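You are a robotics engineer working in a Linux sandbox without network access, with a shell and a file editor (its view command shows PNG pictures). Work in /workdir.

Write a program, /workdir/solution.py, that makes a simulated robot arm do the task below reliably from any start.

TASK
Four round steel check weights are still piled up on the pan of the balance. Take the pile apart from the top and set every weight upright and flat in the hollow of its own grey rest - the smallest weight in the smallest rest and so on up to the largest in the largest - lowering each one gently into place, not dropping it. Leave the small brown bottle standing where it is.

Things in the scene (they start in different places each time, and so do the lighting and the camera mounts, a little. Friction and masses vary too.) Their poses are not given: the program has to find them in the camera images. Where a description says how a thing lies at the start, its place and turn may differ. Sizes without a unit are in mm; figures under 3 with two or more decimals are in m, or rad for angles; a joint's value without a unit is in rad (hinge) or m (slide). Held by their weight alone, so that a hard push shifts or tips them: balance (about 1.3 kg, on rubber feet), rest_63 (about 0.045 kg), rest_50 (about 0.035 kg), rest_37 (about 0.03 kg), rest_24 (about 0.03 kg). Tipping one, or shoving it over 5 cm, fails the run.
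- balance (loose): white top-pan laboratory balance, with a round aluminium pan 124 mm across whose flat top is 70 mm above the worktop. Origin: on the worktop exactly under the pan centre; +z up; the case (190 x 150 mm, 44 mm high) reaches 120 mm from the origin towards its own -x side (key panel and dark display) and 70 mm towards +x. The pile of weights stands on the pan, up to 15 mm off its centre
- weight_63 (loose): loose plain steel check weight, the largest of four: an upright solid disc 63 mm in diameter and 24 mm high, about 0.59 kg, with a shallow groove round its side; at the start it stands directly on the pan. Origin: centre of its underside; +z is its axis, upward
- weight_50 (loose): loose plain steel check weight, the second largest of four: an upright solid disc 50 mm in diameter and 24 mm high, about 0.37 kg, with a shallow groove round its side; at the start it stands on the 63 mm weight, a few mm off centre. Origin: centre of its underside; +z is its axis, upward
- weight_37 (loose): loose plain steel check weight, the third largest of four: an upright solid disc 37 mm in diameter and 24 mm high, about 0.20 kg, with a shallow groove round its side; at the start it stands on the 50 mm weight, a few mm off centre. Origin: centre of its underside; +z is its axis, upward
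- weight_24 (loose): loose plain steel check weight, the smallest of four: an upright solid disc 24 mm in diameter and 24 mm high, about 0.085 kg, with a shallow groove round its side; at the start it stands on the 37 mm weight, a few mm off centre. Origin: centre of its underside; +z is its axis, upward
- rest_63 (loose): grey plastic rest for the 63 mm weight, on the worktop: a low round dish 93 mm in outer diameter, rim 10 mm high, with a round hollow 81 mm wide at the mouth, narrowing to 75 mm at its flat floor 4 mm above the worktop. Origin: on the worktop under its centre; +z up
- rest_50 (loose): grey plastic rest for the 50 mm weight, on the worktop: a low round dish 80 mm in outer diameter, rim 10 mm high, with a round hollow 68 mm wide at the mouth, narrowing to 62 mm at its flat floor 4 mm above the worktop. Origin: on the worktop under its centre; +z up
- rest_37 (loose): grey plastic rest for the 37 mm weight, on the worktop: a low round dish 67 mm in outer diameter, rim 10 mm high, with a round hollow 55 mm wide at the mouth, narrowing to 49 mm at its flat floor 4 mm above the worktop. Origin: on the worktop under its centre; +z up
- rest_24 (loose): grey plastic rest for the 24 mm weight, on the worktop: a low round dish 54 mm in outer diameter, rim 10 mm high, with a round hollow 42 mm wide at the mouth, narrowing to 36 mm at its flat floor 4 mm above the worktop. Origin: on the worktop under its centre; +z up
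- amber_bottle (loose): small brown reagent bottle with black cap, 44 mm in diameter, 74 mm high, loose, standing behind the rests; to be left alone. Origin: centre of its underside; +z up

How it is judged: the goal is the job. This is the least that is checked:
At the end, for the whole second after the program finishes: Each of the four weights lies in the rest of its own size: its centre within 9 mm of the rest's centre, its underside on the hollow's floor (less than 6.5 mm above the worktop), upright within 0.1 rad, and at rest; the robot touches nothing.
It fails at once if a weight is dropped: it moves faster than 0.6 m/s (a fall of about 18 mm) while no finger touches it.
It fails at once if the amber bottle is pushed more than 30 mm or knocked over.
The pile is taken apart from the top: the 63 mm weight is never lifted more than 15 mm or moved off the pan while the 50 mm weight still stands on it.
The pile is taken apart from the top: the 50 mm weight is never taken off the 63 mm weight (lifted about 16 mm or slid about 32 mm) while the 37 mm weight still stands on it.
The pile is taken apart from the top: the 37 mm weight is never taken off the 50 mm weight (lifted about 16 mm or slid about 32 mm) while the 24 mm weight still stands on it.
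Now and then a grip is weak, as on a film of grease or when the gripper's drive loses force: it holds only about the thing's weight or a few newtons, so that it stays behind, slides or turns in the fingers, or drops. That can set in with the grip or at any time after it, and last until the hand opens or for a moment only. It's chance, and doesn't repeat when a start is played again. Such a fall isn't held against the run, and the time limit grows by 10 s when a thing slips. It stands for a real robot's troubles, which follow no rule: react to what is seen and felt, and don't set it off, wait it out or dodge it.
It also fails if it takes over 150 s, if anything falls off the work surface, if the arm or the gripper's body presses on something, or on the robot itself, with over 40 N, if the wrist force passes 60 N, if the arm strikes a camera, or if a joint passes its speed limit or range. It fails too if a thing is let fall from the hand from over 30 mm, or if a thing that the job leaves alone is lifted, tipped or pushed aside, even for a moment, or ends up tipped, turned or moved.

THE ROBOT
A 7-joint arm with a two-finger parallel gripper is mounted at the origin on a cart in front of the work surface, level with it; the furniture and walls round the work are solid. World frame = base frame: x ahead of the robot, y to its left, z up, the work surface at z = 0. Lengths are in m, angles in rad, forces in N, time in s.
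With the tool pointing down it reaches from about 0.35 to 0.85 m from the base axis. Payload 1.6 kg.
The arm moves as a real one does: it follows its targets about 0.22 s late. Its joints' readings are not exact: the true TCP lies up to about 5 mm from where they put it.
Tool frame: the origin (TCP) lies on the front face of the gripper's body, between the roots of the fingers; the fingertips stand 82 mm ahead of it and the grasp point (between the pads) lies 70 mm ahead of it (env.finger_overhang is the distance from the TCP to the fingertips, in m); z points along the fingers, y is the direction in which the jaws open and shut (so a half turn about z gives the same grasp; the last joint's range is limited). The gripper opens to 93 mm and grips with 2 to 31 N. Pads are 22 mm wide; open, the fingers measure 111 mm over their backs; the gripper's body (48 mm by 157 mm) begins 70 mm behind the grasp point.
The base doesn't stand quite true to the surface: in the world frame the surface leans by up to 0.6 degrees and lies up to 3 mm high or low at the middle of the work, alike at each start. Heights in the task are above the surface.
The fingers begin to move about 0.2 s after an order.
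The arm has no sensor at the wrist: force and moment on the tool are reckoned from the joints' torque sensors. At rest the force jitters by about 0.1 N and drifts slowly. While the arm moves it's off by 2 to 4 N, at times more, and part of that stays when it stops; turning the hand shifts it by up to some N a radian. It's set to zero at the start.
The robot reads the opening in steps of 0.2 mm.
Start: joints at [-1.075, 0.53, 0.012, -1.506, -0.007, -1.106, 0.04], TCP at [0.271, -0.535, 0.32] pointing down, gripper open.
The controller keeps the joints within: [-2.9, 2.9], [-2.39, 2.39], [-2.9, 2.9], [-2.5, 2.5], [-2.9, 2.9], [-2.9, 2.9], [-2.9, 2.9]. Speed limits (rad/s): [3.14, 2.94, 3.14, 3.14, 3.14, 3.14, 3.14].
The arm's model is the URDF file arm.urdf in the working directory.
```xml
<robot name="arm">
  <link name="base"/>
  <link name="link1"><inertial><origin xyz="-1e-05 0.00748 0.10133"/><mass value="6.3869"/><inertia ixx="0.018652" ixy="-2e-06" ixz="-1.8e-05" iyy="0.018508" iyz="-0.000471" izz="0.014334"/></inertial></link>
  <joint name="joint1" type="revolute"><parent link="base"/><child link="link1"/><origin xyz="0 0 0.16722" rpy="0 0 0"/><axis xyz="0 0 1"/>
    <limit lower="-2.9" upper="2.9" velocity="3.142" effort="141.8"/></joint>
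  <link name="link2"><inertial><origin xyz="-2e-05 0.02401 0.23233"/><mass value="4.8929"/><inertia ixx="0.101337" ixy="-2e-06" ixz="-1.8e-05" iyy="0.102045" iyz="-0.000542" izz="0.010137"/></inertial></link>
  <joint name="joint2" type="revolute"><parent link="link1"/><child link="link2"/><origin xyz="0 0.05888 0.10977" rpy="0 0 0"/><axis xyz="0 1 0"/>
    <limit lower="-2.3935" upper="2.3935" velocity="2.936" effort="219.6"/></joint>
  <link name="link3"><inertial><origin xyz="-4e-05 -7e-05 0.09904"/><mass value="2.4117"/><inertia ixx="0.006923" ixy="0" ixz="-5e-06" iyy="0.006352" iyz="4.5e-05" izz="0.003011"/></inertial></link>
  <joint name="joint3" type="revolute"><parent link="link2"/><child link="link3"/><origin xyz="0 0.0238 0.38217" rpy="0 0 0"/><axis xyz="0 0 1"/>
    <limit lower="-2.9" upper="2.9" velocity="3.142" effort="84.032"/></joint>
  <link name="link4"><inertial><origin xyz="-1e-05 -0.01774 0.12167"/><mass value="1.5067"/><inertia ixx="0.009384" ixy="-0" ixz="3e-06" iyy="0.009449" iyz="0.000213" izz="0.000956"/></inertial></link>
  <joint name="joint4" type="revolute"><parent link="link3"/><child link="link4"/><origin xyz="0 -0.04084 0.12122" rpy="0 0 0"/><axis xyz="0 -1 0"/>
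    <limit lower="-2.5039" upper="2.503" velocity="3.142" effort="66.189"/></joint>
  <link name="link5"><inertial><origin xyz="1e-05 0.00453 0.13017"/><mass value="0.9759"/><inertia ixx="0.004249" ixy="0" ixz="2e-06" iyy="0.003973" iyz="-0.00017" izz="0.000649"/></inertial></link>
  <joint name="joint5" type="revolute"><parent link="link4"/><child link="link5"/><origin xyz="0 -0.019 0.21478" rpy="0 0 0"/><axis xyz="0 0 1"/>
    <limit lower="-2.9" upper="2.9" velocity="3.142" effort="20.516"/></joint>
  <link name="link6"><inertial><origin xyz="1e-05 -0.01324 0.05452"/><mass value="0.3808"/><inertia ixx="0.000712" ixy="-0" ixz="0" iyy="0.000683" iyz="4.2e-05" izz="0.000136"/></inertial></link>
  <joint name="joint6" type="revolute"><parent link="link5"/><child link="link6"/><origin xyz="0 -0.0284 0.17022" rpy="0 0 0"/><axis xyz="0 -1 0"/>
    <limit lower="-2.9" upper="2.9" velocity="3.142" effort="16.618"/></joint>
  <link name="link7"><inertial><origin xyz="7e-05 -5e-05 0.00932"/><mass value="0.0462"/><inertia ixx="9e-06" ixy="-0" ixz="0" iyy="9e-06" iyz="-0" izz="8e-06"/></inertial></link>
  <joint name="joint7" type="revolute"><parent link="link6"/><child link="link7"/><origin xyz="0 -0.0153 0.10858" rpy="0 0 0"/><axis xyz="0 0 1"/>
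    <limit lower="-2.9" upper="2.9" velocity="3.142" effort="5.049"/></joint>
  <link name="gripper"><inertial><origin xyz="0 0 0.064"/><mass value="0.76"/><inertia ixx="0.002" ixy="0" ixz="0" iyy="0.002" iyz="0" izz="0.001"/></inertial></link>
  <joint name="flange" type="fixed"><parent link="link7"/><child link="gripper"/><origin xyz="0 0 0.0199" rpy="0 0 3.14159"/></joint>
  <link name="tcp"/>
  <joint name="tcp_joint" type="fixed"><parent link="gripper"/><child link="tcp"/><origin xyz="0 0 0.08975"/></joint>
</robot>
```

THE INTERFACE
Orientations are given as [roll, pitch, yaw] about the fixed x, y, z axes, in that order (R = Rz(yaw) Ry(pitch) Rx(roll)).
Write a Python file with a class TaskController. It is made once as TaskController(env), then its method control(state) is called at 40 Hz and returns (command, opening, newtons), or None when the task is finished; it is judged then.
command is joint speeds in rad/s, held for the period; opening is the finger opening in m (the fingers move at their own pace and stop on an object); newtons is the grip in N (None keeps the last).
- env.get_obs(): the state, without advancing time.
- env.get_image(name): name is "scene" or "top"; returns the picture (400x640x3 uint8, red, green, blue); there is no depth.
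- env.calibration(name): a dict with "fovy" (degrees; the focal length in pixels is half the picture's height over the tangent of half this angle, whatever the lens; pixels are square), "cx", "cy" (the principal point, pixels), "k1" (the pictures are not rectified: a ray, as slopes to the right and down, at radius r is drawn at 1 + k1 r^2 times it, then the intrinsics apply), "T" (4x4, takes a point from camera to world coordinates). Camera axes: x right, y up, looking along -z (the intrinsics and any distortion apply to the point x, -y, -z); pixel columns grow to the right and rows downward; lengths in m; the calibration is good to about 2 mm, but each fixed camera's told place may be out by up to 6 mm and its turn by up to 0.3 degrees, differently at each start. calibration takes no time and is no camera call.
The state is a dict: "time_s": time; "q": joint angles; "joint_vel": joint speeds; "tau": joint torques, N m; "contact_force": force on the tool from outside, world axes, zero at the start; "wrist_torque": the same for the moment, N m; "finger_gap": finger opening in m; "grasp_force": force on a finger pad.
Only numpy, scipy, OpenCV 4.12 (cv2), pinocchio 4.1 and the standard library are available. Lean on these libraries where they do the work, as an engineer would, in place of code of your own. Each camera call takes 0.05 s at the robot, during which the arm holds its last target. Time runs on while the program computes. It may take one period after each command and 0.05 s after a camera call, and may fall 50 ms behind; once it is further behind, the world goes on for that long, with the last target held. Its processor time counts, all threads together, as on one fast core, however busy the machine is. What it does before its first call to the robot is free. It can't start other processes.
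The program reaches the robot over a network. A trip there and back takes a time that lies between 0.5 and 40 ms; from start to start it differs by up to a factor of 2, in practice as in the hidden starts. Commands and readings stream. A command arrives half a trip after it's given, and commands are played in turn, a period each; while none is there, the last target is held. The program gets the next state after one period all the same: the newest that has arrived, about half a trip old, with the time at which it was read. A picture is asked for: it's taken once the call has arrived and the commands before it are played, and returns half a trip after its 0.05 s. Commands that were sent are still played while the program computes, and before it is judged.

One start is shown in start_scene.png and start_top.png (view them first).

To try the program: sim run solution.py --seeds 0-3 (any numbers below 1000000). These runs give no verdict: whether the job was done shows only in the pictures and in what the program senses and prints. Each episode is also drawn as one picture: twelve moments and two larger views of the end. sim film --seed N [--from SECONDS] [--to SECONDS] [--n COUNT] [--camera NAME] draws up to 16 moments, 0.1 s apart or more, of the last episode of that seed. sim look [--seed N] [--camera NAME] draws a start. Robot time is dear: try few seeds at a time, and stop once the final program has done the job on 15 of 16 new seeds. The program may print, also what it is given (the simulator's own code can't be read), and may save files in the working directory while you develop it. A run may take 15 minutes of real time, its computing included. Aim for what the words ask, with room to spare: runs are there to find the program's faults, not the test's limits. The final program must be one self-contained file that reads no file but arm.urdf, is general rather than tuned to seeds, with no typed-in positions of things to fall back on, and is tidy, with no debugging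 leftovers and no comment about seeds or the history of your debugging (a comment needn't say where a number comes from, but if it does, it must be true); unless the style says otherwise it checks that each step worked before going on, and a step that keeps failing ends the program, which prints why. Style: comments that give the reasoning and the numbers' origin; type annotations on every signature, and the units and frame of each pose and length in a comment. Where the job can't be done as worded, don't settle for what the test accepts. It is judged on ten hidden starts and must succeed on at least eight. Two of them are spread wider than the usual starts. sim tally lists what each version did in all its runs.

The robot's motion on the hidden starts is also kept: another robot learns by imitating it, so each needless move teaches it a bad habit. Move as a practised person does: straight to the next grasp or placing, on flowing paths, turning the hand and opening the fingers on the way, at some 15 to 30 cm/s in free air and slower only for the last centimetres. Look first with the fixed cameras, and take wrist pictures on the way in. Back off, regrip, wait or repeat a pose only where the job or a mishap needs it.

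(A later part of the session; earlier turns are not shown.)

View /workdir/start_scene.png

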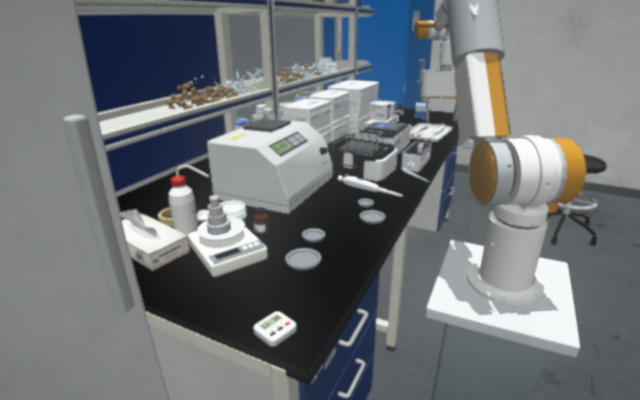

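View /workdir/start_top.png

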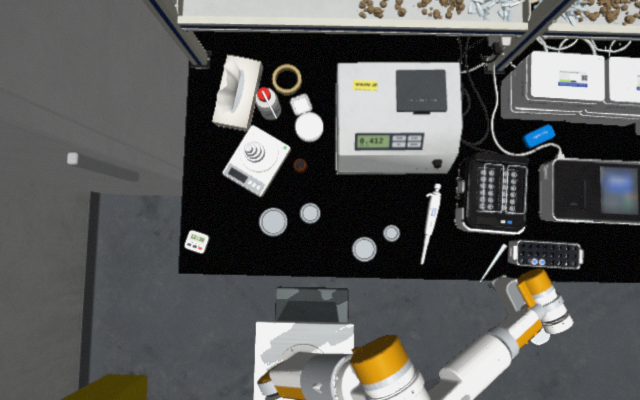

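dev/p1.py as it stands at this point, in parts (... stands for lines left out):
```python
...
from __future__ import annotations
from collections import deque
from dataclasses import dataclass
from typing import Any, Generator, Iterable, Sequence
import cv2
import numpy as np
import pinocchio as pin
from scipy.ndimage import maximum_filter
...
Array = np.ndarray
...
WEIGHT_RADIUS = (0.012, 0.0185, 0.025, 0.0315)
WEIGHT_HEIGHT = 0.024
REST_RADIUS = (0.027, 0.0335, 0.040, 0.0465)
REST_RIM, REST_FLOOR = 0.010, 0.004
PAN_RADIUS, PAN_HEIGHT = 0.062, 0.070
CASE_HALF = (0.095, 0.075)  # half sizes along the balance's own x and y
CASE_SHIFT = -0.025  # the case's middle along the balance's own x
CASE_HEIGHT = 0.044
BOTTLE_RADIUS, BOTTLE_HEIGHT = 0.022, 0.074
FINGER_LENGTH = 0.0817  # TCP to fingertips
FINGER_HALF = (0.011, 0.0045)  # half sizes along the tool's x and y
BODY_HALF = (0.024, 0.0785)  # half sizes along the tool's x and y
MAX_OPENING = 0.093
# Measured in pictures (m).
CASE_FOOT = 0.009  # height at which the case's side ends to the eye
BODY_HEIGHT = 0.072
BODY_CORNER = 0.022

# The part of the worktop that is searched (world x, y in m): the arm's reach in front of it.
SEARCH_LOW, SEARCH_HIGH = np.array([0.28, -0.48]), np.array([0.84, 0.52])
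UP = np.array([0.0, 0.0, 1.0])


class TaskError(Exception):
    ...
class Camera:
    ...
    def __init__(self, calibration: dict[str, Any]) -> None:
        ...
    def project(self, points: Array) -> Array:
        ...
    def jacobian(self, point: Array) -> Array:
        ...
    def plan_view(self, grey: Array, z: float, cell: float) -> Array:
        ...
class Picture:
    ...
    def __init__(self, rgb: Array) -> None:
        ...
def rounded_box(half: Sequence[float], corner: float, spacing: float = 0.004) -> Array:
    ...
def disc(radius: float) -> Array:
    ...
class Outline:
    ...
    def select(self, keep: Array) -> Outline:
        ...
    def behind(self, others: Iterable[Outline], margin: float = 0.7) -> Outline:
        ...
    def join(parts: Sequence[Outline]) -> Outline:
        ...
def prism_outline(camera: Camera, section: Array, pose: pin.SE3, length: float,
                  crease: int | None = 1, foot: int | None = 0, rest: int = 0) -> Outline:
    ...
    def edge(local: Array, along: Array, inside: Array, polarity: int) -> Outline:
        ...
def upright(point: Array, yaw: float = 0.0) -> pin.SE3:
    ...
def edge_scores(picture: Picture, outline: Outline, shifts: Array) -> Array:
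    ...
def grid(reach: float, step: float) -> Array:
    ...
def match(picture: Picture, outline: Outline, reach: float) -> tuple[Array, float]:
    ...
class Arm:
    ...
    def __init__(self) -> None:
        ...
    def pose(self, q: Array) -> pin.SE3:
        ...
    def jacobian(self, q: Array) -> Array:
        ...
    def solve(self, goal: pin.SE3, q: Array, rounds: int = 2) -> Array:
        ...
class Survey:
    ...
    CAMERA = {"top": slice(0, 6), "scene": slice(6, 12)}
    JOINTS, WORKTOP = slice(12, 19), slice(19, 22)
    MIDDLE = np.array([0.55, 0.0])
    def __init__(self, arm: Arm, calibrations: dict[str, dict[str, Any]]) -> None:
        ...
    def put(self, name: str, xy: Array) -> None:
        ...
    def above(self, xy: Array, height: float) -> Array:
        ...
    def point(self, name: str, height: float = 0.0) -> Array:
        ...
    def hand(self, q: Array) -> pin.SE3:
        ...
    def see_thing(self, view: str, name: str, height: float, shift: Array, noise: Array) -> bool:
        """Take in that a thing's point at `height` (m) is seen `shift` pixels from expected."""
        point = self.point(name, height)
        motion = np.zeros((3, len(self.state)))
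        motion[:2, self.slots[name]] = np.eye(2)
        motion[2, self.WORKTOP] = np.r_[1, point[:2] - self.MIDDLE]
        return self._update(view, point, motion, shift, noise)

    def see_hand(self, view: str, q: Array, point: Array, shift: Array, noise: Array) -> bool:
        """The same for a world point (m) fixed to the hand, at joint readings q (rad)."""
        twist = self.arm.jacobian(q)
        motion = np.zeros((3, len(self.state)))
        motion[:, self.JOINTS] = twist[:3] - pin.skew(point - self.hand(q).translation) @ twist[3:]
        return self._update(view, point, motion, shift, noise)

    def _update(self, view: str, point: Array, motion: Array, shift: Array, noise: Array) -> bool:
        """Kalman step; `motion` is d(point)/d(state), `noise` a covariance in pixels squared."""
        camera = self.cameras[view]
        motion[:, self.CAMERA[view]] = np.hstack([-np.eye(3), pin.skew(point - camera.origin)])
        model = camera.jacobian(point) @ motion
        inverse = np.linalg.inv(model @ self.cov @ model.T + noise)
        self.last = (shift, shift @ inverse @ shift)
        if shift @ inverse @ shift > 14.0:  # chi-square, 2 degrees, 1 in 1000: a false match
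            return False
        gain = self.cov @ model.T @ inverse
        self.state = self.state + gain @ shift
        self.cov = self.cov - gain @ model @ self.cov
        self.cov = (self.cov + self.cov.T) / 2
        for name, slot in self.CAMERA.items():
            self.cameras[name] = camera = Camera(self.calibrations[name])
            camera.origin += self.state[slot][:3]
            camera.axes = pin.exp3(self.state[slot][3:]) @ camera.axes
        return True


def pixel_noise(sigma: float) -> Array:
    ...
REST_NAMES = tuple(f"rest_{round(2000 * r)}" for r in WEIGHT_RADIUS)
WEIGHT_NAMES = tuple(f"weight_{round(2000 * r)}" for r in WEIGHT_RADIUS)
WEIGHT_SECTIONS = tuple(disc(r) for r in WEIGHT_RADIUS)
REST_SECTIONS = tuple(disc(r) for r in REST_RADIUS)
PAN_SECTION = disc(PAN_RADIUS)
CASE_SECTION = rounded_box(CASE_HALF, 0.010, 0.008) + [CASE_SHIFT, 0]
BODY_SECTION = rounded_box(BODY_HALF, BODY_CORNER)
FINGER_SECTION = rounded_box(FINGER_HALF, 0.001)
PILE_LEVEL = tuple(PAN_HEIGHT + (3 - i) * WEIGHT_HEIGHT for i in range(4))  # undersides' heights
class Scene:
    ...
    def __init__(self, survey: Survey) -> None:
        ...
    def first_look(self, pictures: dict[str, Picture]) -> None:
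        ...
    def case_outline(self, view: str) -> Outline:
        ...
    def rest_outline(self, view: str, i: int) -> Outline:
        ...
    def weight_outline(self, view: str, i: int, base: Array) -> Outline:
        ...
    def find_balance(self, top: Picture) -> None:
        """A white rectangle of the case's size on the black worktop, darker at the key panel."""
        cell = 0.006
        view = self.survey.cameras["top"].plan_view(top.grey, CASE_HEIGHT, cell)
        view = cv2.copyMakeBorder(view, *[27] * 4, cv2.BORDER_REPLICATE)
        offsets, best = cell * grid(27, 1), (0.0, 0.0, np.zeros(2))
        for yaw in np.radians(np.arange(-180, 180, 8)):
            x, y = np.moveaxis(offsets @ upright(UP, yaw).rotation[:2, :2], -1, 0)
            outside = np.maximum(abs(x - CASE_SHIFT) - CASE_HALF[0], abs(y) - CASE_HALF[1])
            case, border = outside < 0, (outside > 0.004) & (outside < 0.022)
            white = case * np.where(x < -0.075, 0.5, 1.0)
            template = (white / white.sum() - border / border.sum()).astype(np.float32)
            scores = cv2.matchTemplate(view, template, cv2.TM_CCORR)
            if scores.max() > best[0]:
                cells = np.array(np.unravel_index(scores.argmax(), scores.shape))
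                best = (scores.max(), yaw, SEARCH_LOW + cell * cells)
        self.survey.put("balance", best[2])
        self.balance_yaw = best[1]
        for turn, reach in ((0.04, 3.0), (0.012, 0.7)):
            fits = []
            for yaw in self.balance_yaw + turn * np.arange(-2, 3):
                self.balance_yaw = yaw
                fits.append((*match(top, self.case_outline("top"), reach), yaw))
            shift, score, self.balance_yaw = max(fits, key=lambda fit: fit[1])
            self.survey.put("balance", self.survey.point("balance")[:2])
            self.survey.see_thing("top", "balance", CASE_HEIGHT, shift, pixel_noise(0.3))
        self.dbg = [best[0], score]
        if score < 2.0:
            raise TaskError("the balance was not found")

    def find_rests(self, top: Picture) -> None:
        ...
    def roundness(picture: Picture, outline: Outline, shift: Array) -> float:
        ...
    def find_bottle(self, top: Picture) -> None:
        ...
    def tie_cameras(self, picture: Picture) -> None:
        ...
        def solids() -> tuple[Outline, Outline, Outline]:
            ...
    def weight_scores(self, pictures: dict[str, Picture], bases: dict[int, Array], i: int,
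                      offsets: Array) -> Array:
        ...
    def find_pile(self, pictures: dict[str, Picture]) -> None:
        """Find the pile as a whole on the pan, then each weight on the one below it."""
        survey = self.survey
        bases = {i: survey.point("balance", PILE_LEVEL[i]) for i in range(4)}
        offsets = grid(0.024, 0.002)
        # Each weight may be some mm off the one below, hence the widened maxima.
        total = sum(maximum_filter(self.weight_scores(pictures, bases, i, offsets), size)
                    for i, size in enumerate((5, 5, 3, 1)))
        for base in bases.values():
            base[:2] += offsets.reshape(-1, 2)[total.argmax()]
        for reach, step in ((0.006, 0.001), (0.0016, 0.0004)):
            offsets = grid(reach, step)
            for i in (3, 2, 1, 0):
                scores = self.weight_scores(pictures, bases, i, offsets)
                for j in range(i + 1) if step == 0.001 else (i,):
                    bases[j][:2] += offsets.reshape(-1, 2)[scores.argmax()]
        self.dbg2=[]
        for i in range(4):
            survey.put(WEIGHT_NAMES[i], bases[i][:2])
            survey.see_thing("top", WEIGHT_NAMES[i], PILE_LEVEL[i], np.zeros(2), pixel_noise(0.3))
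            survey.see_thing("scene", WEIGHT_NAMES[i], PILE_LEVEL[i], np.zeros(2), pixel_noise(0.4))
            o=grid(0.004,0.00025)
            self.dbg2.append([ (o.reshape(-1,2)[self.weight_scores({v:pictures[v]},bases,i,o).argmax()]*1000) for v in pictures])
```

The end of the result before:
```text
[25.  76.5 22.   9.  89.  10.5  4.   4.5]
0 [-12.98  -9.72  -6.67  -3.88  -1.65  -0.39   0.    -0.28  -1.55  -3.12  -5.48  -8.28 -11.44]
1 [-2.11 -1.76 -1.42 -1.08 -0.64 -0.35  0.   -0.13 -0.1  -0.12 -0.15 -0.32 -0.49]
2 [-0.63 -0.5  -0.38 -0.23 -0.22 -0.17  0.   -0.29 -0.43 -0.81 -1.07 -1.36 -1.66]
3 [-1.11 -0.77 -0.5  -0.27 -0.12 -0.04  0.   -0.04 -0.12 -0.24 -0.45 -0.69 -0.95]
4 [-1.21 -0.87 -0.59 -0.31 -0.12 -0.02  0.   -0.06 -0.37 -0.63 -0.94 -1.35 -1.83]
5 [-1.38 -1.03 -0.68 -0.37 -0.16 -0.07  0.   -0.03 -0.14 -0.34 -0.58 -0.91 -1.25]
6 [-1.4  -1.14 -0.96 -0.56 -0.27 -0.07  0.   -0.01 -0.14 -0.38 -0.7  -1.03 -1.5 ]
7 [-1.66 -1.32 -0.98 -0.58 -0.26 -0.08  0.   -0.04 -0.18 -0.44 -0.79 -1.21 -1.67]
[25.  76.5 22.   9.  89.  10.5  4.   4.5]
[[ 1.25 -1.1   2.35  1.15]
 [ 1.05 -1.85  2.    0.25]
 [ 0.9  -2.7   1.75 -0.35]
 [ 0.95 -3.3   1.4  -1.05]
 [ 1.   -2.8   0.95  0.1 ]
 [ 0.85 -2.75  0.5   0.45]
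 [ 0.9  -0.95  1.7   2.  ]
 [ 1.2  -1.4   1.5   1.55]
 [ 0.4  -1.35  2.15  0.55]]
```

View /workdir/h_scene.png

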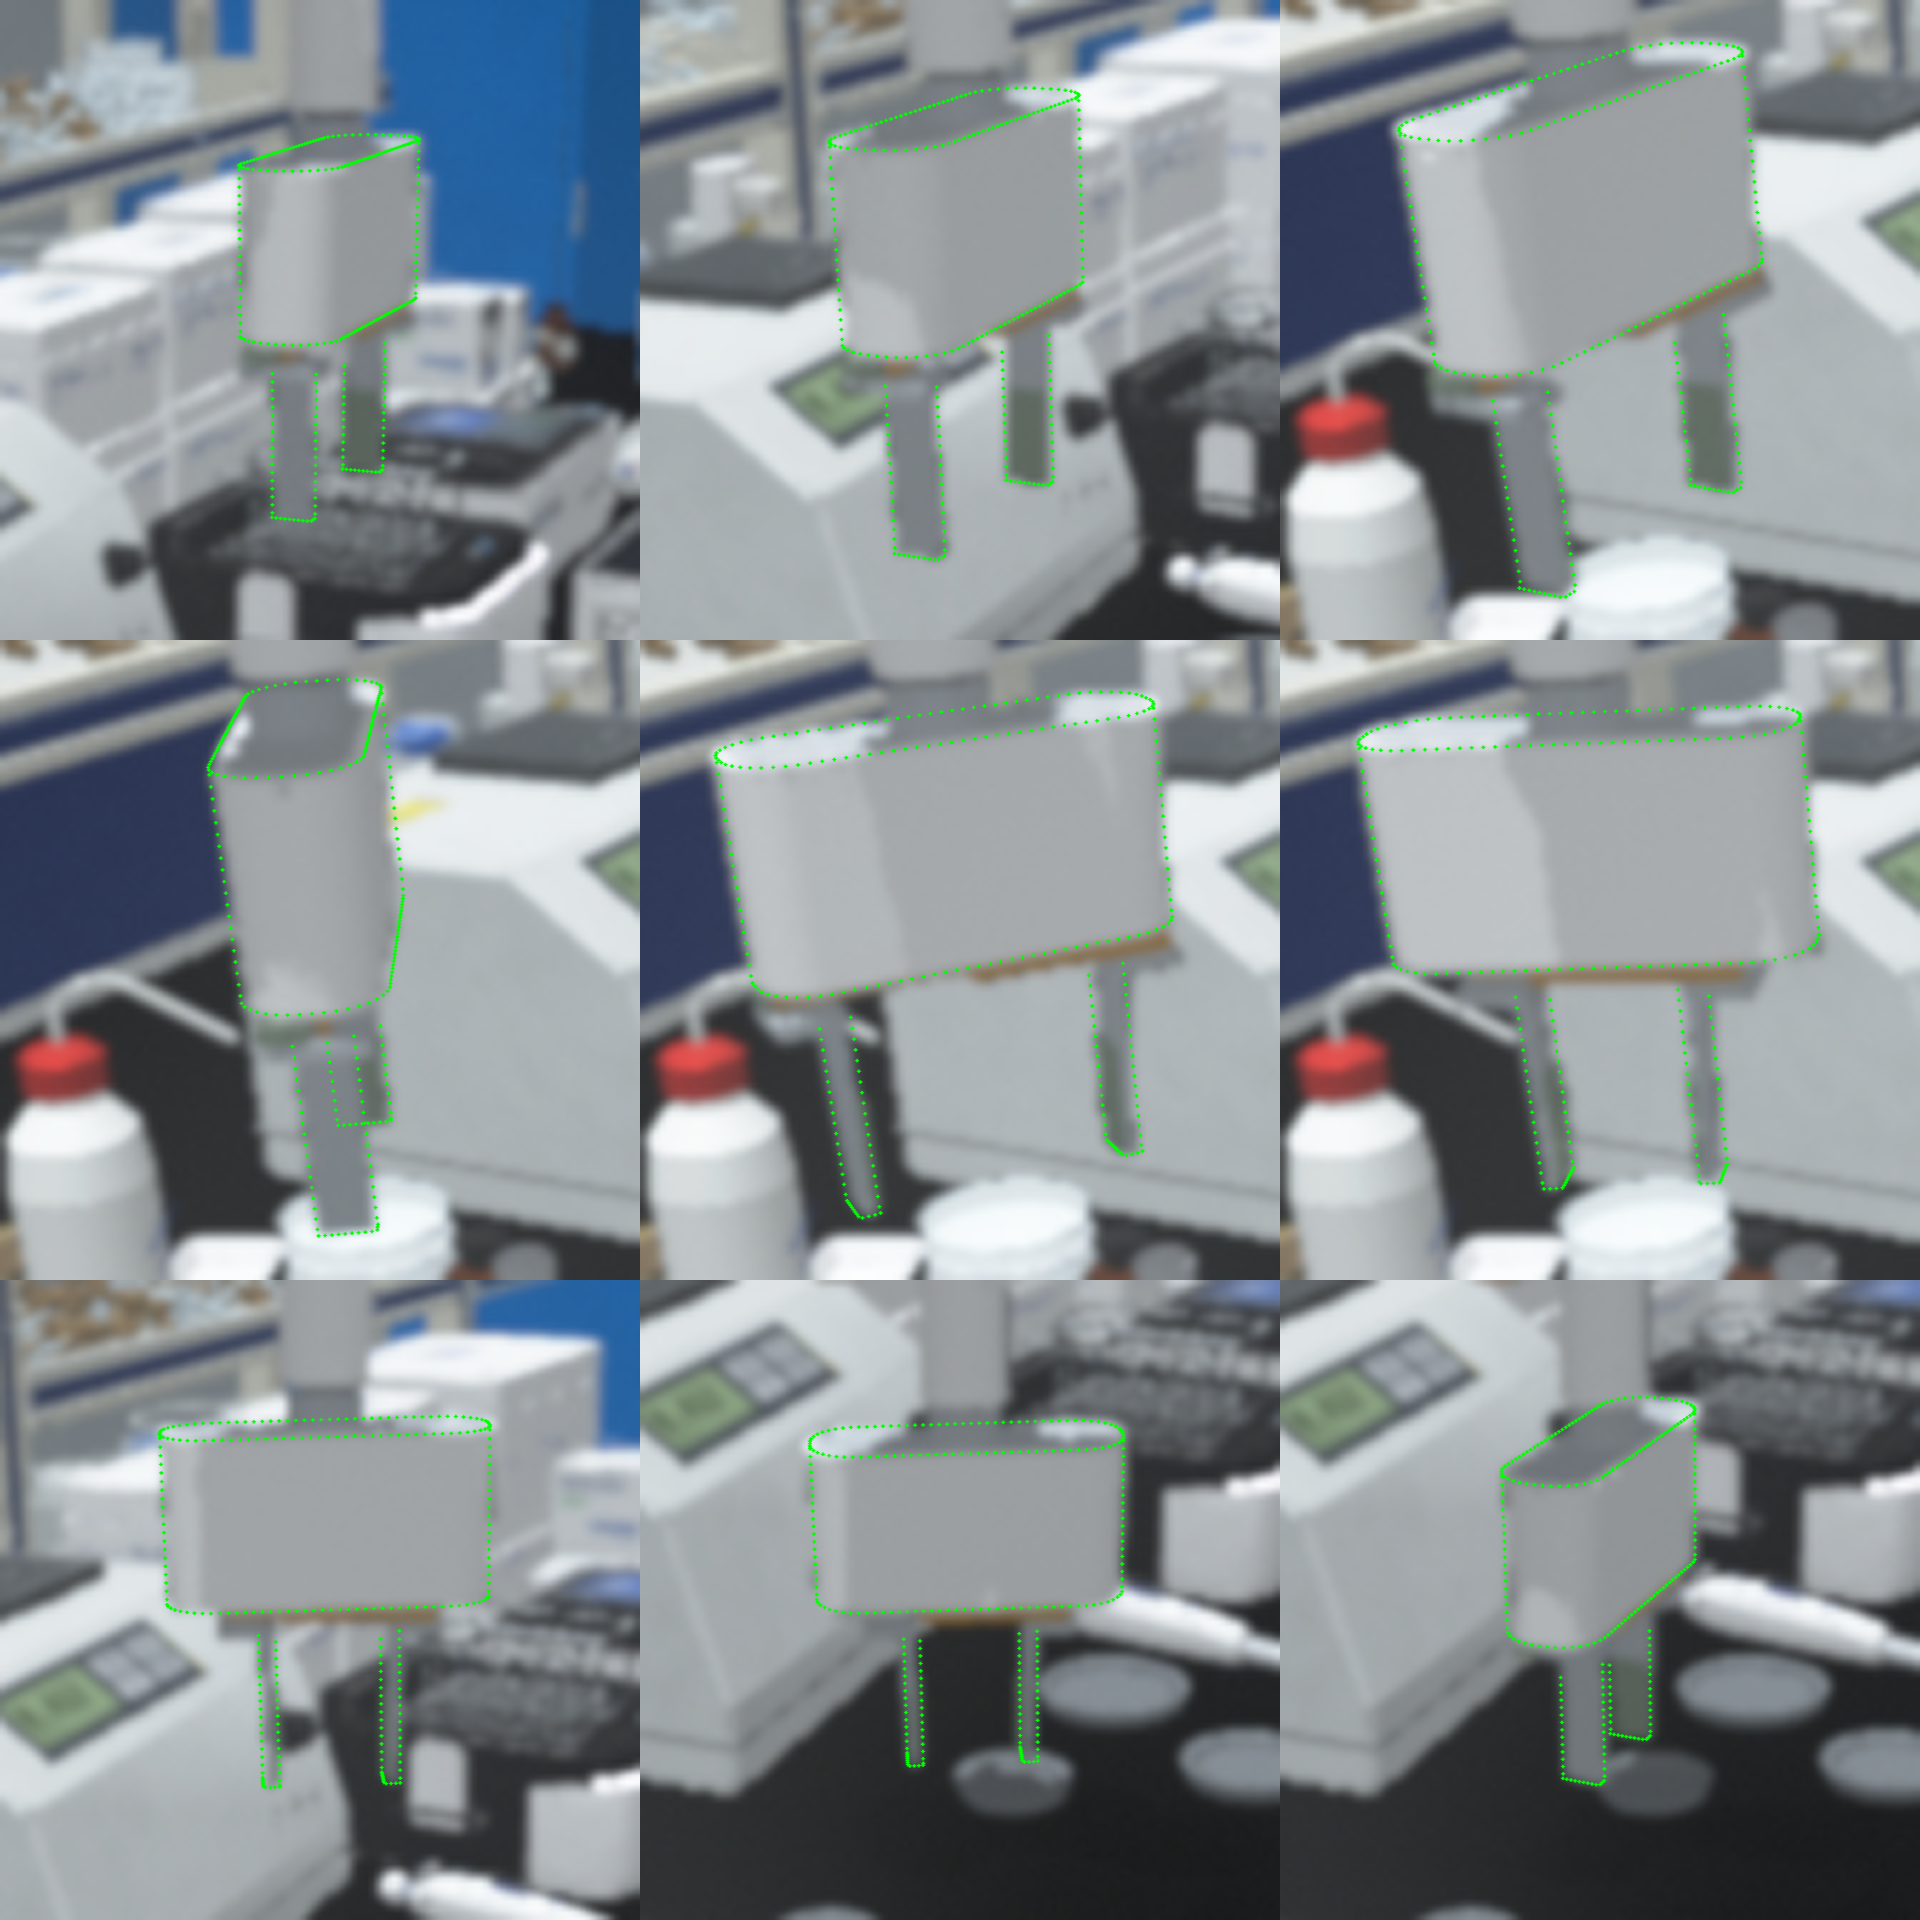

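```bash
cd /workdir; python3 - <<'E'
s=open('dev/p1.py').read()
s=s.replace('''FINGER_HALF = (0.011, 0.0045)  # half sizes along the tool's x and y
BODY_HALF = (0.024, 0.0785)  # half sizes along the tool's x and y
''','''FINGER_HALF = (0.011, 0.0045)  # half sizes along the tool's x and y
''')
s=s.replace('''BODY_HEIGHT = 0.072
BODY_CORNER = 0.022
''','''BODY_HALF = (0.025, 0.079)  # the gripper's body: half sizes along the tool's x and y
BODY_CORNER = 0.022
BODY_BACK, BODY_FRONT = 0.089, 0.009  # how far behind the TCP its shell begins and ends
''')
s=s.replace('''"balance", CASE_HEIGHT, shift, pixel_noise(0.3))''','''"balance", CASE_HEIGHT, shift, pixel_noise(0.7))''')
a=s.index('        self.dbg2=[]')
s=s[:a]+'''        outlines = {view: [self.weight_outline(view, i, bases[i]) for i in range(4)]
                    for view in pictures}
        for i in range(4):
            survey.put(WEIGHT_NAMES[i], bases[i][:2])
        # The small disagreement that is left between the views ties the cameras at the pile.
        seen = {(view, i): survey.cameras[view].project(bases[i])
                + match(pictures[view], outlines[view][i].behind(outlines[view][:i]), 0.0)[0]
                for view in pictures for i in range(4)}
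        for (view, i), pixel in seen.items():
            expected = survey.cameras[view].project(survey.point(WEIGHT_NAMES[i], PILE_LEVEL[i]))
            survey.see_thing(view, WEIGHT_NAMES[i], PILE_LEVEL[i], pixel - expected, pixel_noise(0.35))

    def hand_outline(self, view: str, hand: pin.SE3, gap: float) -> tuple[Outline, Array]:
        """The part of the hand that a camera sees, and a world point (m) in that part."""
        camera = self.survey.cameras[view]
        back = hand * upright(-(FINGER_LENGTH + BODY_BACK) * UP)
        body = prism_outline(camera, BODY_SECTION, back, BODY_BACK - BODY_FRONT, 0, 0, 0)
        if view == "top":
            # The wrist hides all but the end on the tool's +y side.
            middle, point = back.translation, back.act(np.array([0, BODY_HALF[1], 0]))
            axis = camera.project(point) - camera.project(middle)
            return body.select((body.pixels - camera.project(middle)) @ axis > 0.6 * axis @ axis), point
        fingers: list[Outline] = []
        roots = [hand * upright([0, side * (gap / 2 + FINGER_HALF[1]), -FINGER_LENGTH]) for side in (1, -1)]
        for root in sorted(roots, key=lambda r: np.linalg.norm(r.translation - camera.origin)):
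            finger = prism_outline(camera, FINGER_SECTION, root, FINGER_LENGTH, None, 0, 0)
            fingers.append(finger.behind([body], 4.0).behind(fingers))  # 4 pixels: the racks
        return Outline.join([body, *fingers]), hand.act(-FINGER_LENGTH * UP)

    def see_hand(self, view: str, picture: Picture, q: Array, speed: Array, gap: float) -> bool:
        """Match the hand at joint readings q (rad) and speeds (rad/s) with the fingers `gap` apart."""
        survey = self.survey
        outline, point = self.hand_outline(view, survey.hand(q), gap)
        shift, score = match(picture, outline, survey.hand_doubt(view, q, point))
        # The moment of exposure is known to about 10 ms.
        smear = 0.01 * survey.cameras[view].jacobian(point) @ survey.arm.jacobian(q)[:3] @ speed
        self.dbg = (score, smear)
        return score > 1.5 and survey.see_hand(view, q, point, shift,
                                               pixel_noise(0.4) + np.outer(smear, smear))
'''
a=s.index('        twist = self.arm.jacobian(q)'); b=s.index('        inverse = np.linalg.inv')
s=s[:a]+'''        return self._update(self._model(view, point, self._hand_motion(q, point)), shift, noise)

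    def hand_doubt(self, view: str, q: Array, point: Array) -> float:
        """How far (pixels) from the expected place that point of the hand may be seen."""
        model = self._model(view, point, self._hand_motion(q, point))
        return 1.0 + 3 * float(np.sqrt(np.linalg.eigvalsh(model @ self.cov @ model.T)[-1]))

    def _hand_motion(self, q: Array, point: Array) -> Array:
        twist = self.arm.jacobian(q)
        motion = np.zeros((3, len(self.state)))
        motion[:, self.JOINTS] = twist[:3] - pin.skew(point - self.hand(q).translation) @ twist[3:]
        return motion

    def _model(self, view: str, point: Array, motion: Array) -> Array:
        """d(pixel)/d(state) of a world point (m), given d(point)/d(state)."""
        camera = self.cameras[view]
        motion[:, self.CAMERA[view]] = np.hstack([-np.eye(3), pin.skew(point - camera.origin)])
        return camera.jacobian(point) @ motion

    def _update(self, model: Array, shift: Array, noise: Array) -> bool:
        """Kalman step; `noise` is a covariance in pixels squared."""
'''+s[b:]
s=s.replace("return self._update(view, point, motion, shift, noise)","return self._update(self._model(view, point, motion), shift, noise)")
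open('dev/p1.py','w').write(s)
E
cat > dev/p2.py <<'E'


# ------------------------------------------------------------------ paths
RATE = 40  # control periods per second
LEVEL_SPEED, RISE_SPEED, TURN_SPEED = 0.27, 0.2, 1.2  # m/s, m/s, rad/s
GRIP_LEVEL = 0.010  # fingertips over a weight's underside (m): clear of the 6 mm rim of a rest


def stroke(ticks: int, ramp: int = 18) -> Array:
    """Share of a move done after each period; speeding up and braking take up to `ramp` periods."""
    ramp = max(1, min(ramp, (ticks + 1) // 2))
    speed = np.convolve(np.ones(ticks - ramp + 1), np.hanning(ramp + 2)[1:-1])
    return np.cumsum(speed) / speed.sum()


def stroke_ticks(distance: float, speed: float) -> int:
    """Periods for a stroke that peaks at `speed`; short ones need less time to get going."""
    cruise = abs(distance) / speed * RATE
    return int(np.ceil(max(cruise + 18, 2 * np.sqrt(18 * cruise)) if cruise > 18
                       else max(8, 2 * np.sqrt(18 * cruise))))


def extend(values: Array, before: int, length: int) -> Array:
    """`values` delayed by `before` periods and held at both ends to fill `length` periods."""
    return values[np.clip(np.arange(length) - before, 0, len(values) - 1)]


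@dataclass
class Obstacle:
    """An upright box with round corners (a cylinder if `half` is zero)."""

    top: Array  # middle of its top (m, world)
    radius: float  # of the corners (m)
    half: Sequence[float] = (0.0, 0.0)  # half sizes without the corners (m)
    yaw: float = 0.0  # rad, world

    def distance(self, xy: Array) -> Array:
        """Level distance (m) from world x, y to its side."""
        local = (xy - self.top[:2]) @ upright(UP, self.yaw).rotation[:2, :2]
        return np.linalg.norm(np.maximum(abs(local) - self.half, 0), axis=-1) - self.radius


def body_distance(obstacle: Obstacle, xy: Array, yaw: Array) -> Array:
    """Level distance (m) to the gripper's body for a hand at world x, y (m) and yaw (rad)."""
    axis = np.stack([-np.sin(yaw), np.cos(yaw)], -1)
    spine = np.linspace(-1, 1, 7)[:, None, None] * (BODY_HALF[1] - BODY_HALF[0]) * axis + xy
    return obstacle.distance(spine).min(0) - BODY_HALF[0]


def climb(start: float, floor: Array, apex: float) -> tuple[int, Array]:
    """Rise from z = `start` to `apex` (m) over `floor`, the least z in each period of a level move.

    A quick short lift is laid over a long even one. Returns the periods by which the rise must
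    lead the level move, and z in each period up to the end of `floor`.
    """
    hop = min(0.03, apex - start)
    quick, least = stroke(stroke_ticks(hop, RISE_SPEED)), stroke_ticks(apex - start - hop, RISE_SPEED)
    for lead in range(0, 4 * RATE, 2):
        length = lead + len(floor)
        if length < max(len(quick), least):
            continue
        for ticks in np.linspace(length, least, 4).astype(int):
            z = (start + hop * extend(quick, 0, length)
                 + (apex - start - hop) * extend(stroke(ticks), 0, length))
            if (z[lead:] >= floor - 0.001).all():
                return lead, z
    raise TaskError("no clear path was found")


def plan_path(start: Array, goal: Array, obstacles: Sequence[Obstacle], radius: float,
              clearance: float) -> Array:
    """An arc from one hand pose to another: a pose (world x, y, z, yaw, tilt) for each period.

    The hand with its load is a disc of `radius` that stays `clearance` over the obstacles,
    except in a steep funnel at either end.
    """
    span = np.linalg.norm((goal - start)[:2])
    share = stroke(max(stroke_ticks(span, LEVEL_SPEED),
                       stroke_ticks(abs(goal - start)[3:].max(), TURN_SPEED)))
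    level = start + share[:, None] * (goal - start)
    floor = np.full(len(level), min(start[2], goal[2]))
    for obstacle in obstacles:
        under_hand = obstacle.distance(level[:, :2]) < radius + 0.015
        under_body = body_distance(obstacle, level[:, :2], level[:, 3]) < 0.012
        floor = np.maximum(floor, np.where(under_hand, obstacle.top[2] + clearance, -1))
        floor = np.maximum(floor, np.where(under_body, obstacle.top[2] + 0.015 - FINGER_LENGTH, -1))
    for end, away in ((start, share * span), (goal, (1 - share) * span)):
        floor = np.minimum(floor, end[2] + 6 * np.maximum(away - 0.001, 0) + 1e3 * (away > 0.02))
    apex = max(floor.max(), start[2], goal[2])
    highest = np.flatnonzero(floor >= floor.max() - 1e-6)
    split = (highest[0] + highest[-1]) // 2
    if start[2] >= apex or goal[2] >= apex:
        split = 0 if start[2] >= apex else len(floor)
    lead, up = climb(start[2], floor[:split], apex) if start[2] < apex else (0, np.full(split, apex))
    trail, down = (climb(goal[2], floor[split:][::-1], apex) if goal[2] < apex
                   else (0, np.full(len(floor) - split, apex)))
    path = extend(np.vstack([start, level]), lead - 1, lead + len(level) + trail)
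    path[:, 2] = np.r_[up, down[::-1]]
    return np.vstack([path, goal])


# ------------------------------------------------------------------ the job
Steps = Generator[None, None, Any]  # yields once for each control period
LAG = 0.22  # s by which the arm follows its targets
EXPOSURE_AGE = 0.05  # s from a picture's exposure to the state that comes with it
GRIP_FORCE = (14.0, 16.0, 22.0, 28.0)  # N


def tool_pose(pose: Array) -> pin.SE3:
    """World pose of the fingertips at x, y, z (m), yaw and tilt about the closing axis (rad)."""
    return pin.SE3(pin.rpy.rpyToMatrix(np.pi, pose[4], pose[3]), pose[:3].copy())


class TaskController:
    """Runs the job as a generator that edits `path`, from which each period takes one pose."""

    def __init__(self, env: Any) -> None:
        self.env, self.arm = env, Arm()
        self.survey = Survey(self.arm, {view: env.calibration(view) for view in ("top", "scene")})
        self.scene = Scene(self.survey)
        self.state = env.get_obs()
        self.q = np.array(self.state["q"], float)  # joint targets (rad)
        start = self.arm.pose(self.q)
        # Hand poses are x, y, z, yaw, tilt of the fingertips, as the joint readings put them.
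        self.pose = np.r_[start.translation, pin.rpy.matrixToRpy(start.rotation)[2], 0.0]
        self.path = np.empty((0, 5))
        self.opening, self.force = MAX_OPENING, GRIP_FORCE[0]
        self.lift: deque[float] = deque(maxlen=16)  # latest upward forces on the tool (N)
        self.job = self.run()

    def control(self, state: dict[str, Any]) -> tuple[Array, float, float] | None:
        self.state = state
        self.lift.append(state["contact_force"][2])
        try:
            next(self.job)
        except StopIteration:
            return None
        except TaskError as error:
            print(f"Stopped: {error}")
            return None
        if len(self.path):
            self.pose, self.path = self.path[0], self.path[1:]
        speed = (self.arm.solve(tool_pose(self.pose), self.q) - self.q) * RATE
        speed /= max(1.0, np.abs(speed).max() / 2.0)  # the joints' limits are about 3 rad/s
        self.q = self.q + speed / RATE
        return speed, self.opening, self.force

    # --- moving
    def commanded(self, point: Array, yaw: float, tilt: float = 0.0) -> Array:
        """The hand pose that truly brings the fingertips to a world point (m)."""
        pose = np.r_[point, yaw, tilt]
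        q = self.arm.solve(tool_pose(pose), self.q, 8)
        pose[:3] -= self.survey.hand(q).translation - self.arm.pose(q).translation
        return pose

    def steer(self, goal: Array, ticks: int = 14) -> None:
        """Blend a change of goal into the path under way."""
        path = np.vstack([self.pose, self.path])
        path = extend(path, -1, max(len(self.path), ticks))
        self.path = path + extend(stroke(ticks), 0, len(path))[:, None] * (goal - path[-1])

    def wait(self, seconds: float) -> Steps:
        for _ in range(round(seconds * RATE)):
            yield

    def obstacles(self, without: int | None = None) -> list[Obstacle]:
        survey, scene = self.survey, self.scene
        case = upright(survey.point("balance", CASE_HEIGHT), scene.balance_yaw)
        things = [Obstacle(case.act(np.array([CASE_SHIFT, 0, 0])), 0.0, CASE_HALF, scene.balance_yaw),
                  Obstacle(survey.point("balance", PAN_HEIGHT), PAN_RADIUS),
                  Obstacle(survey.above(Survey.MIDDLE, REST_RIM), 2.0)]
        for i in range(4):
            if i != without:
                top = survey.point(WEIGHT_NAMES[i], scene.level[i] + WEIGHT_HEIGHT)
                things.append(Obstacle(top, WEIGHT_RADIUS[i]))
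        if scene.bottle is None:
            things.append(Obstacle(survey.above(Survey.MIDDLE, BOTTLE_HEIGHT), 2.0))
        else:
            things.append(Obstacle(survey.above(scene.bottle, BOTTLE_HEIGHT), BOTTLE_RADIUS + 0.008))
        return things

    def free_yaw(self, point: Array, without: int) -> float:
        """The yaw nearest zero at which the body clears everything, fingertips at `point`."""
        yaws = np.radians(sorted(range(-90, 91, 5), key=abs))
        room = np.full(len(yaws), 0.022)
        for obstacle in self.obstacles(without):
            if obstacle.top[2] > point[2] + FINGER_LENGTH - 0.015:
                room = np.minimum(room, body_distance(obstacle, point[:2], yaws))
        return float(yaws[room.argmax()])

    # --- looking
    def look_at_hand(self, view: str) -> Picture:
        picture = Picture(self.env.get_image(view))
        self.state = state = self.env.get_obs()
        q = state["q"] - EXPOSURE_AGE * state["joint_vel"]
        self.scene.see_hand(view, picture, q, state["joint_vel"], state["finger_gap"])
        return picture

    # --- the steps
    def run(self) -> Steps:
        self.scene.first_look({view: Picture(self.env.get_image(view)) for view in ("top", "scene")})
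        for i in range(4):
            yield from self.fetch(i)
            yield from self.place(i)
        self.steer(self.pose + [0, 0, 0.06, 0, 0], 30)
        yield from self.wait(1.1)

    def fetch(self, i: int) -> Steps:
        survey, radius = self.survey, WEIGHT_RADIUS[i]
        yaw = self.free_yaw(survey.point(REST_NAMES[i], REST_FLOOR + GRIP_LEVEL), i)

        def goal() -> Array:
            return self.commanded(survey.point(WEIGHT_NAMES[i], self.scene.level[i] + GRIP_LEVEL), yaw)

        opening = min(MAX_OPENING, 2 * radius + 0.02)
        self.path = plan_path(self.pose, goal(), self.obstacles(), opening / 2 + 0.01,
                              0.025 if i == 0 else 0.012)
        total = len(self.path)
        glanced = looked = i > 0
        while len(self.path):
            if total - len(self.path) == 12:
                self.opening = opening
            away = np.linalg.norm((self.path[-1] - self.pose)[:2])
            if not glanced and away < 0.16:
                glanced = True
                self.look_at_hand("top")
                self.steer(goal())
            elif not looked and away < 0.0005:
                looked = True
                self.look_at_hand("scene")
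                self.steer(goal())
            yield
        yield from self.wait(0.05)
        self.opening, self.force = 0.0, GRIP_FORCE[i]
        yield from self.wait(0.25)
        self.look_at_hand("top")
        for _ in range(2 * RATE):
            if self.state["grasp_force"] > 0.7 * self.force:
                break
            yield
        self.look_at_hand("scene")

    def place(self, i: int) -> Steps:
        survey, radius = self.survey, WEIGHT_RADIUS[i]
        yaw = self.pose[3]

        def goal() -> Array:
            return self.commanded(survey.point(REST_NAMES[i], REST_FLOOR + GRIP_LEVEL + 0.003), yaw)

        self.path = plan_path(self.pose, goal(), self.obstacles(i), radius + 0.009, GRIP_LEVEL + 0.022)
        while len(self.path):
            yield
        for _ in range(2 * RATE):
            if self.lift[-1] > np.median(self.lift) + 2.5:
                break
            self.pose = self.pose - [0, 0, 0.008 / RATE, 0, 0]
            yield
        self.pose = self.pose.copy()
        self.pose[2] = self.arm.pose(self.state["q"]).translation[2]
        self.opening = 2 * radius + 0.016
        yield from self.wait(0.1)
        self.look_at_hand("top")
        self.look_at_hand("scene")
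        while self.state["finger_gap"] < 2 * radius + 0.004:
            yield
        survey.put(WEIGHT_NAMES[i], survey.point(REST_NAMES[i])[:2])
        self.scene.level[i] = REST_FLOOR
E
cat > dev/wrap.py <<'E'

import pickle,time,os
_T=TaskController
class _Env:
    def __init__(s,env,o): s.e=env; s.o=o
    def __getattr__(s,k): return getattr(s.e,k)
    def get_image(s,n):
        before=s.o.state; im=s.e.get_image(n); s.o.shots.append((n,im,before,s.e.get_obs())); return im
class TaskController(_T):
    def __init__(s,env):
        s.shots=[]; s.log=[]; s.real=env
        super().__init__(_Env(env,s)); np.set_printoptions(precision=2,suppress=True,linewidth=200)
    def look_at_hand(s,view):
        s.survey.last=None; p=super().look_at_hand(view)
        if VERBOSE: print(f"{s.state['time_s']:.2f}",view,s.survey.last,s.scene.dbg)
        return p
    def dump(s):
        pickle.dump(dict(cal=s.survey.calibrations,shots=s.shots,log=s.log,state=s.survey.state,slots=s.survey.slots),open(f"data/run_{s.key}.pkl",'wb'))
    def control(s,state):
        s.key='%05d'%(abs(s.survey.calibrations['top']['T'][0,3])*1e7%1e5)
        r=super().control(state)
        s.log.append((state,s.pose.copy(),s.opening))
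        if r is None:
            for n in('top','scene'): s.env.get_image(n)
            print('key',s.key); s.dump()
        return r
VERBOSE=1
E
cat > mk.sh <<'E'
cat dev/p1.py dev/p2.py > dev/sol.py; cat dev/sol.py dev/wrap.py > devrun.py
E
sh mk.sh; sim run devrun.py --seeds 0
```

```text
seed 0: ran (27.7 s, 0.23 s of it while the program computed)
  peaks (forces smoothed over 0.04 s; joint_speed as a share of its limit): {'wrist_N': 20.84, 'joint_speed': 0.2}
  printed:
    2.96 top (array([2.5, 1.1]), np.float64(2.00305741344683)) (10.27244064901211, array([-1.05, -0.41]))
    3.75 scene (array([ 0.5, -3.4]), np.float64(4.223871849299673)) (3.2786347027829157, array([-0.43,  1.13]))
    4.47 top (array([-0.7, -0.5]), np.float64(1.8016573068454105)) (3.632707627364828, array([ 0.03, -0.  ]))
    4.56 scene (array([-0.2 , -1.35]), np.float64(2.9655373909823277)) (2.05631531871914, array([-0.01,  0.  ]))
    6.85 top (array([0.05, 0.  ]), np.float64(0.008290135024377704)) (9.872566553394146, array([-0.  , -0.01]))
    6.90 scene (array([-0.15,  0.25]), np.float64(0.3267500470565691)) (2.8999909911194033, array([0., 0.]))
    8.96 top (array([-0.3 , -0.35]), np.float64(0.995177127826623)) (3.417011803253814, array([-0.01, -0.  ]))
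    9.04 scene (array([-0.35, -0.25]), np.float64(0.8363213772158038)) (2.500995559041419, array([-0.,  0.]))
    12.03 top (array([-0.25,  0.35]), np.float64(0.5923111601374431)) (9.01584496168406, array([-0., -0.]))
    12.08 scene (array([0.05, 0.6 ]), np.float64(1.4544663931176849)) (3.0222884483520454, array([-0., -0.]))
    14.77 top (array([ 0.75, -1.15]), np.float64(9.060071764465679)) (3.4212272049829924, array([-0.01, -0.01]))
    14.85 scene (array([ 0.3 , -0.35]), np.float64(1.0093258720905005)) (2.520459217799781, array([-0., -0.]))
    18.27 top (array([0.25, 0.05]), np.float64(0.22481052483179553)) (10.062026415089491, array([ 0., -0.]))
    18.32 scene (array([0.45, 0.5 ]), np.float64(1.8933299537481605)) (2.6426828204039796, array([-0.01, -0.01]))
    21.34 top (array([ 0.45, -0.5 ]), np.float64(2.241285122631981)) (3.6476071468411866, array([-0.11, -0.01]))
    21.43 scene (array([ 0.25, -0.15]), np.float64(0.43247696970043215)) (2.8320773419026852, array([0., 0.]))
    25.05 top (array([ 0.35, -0.3 ]), np.float64(0.8750433801531774)) (6.195371914387599, array([0., 0.]))
    25.11 scene (array([-0.4,  0.2]), np.float64(0.9675850361753671)) (2.972944972473691, array([-0.01, -0.01]))
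    key 24547
seed 0 drawn, picture: /workdir/pics/film_18_0.png
1 run
```

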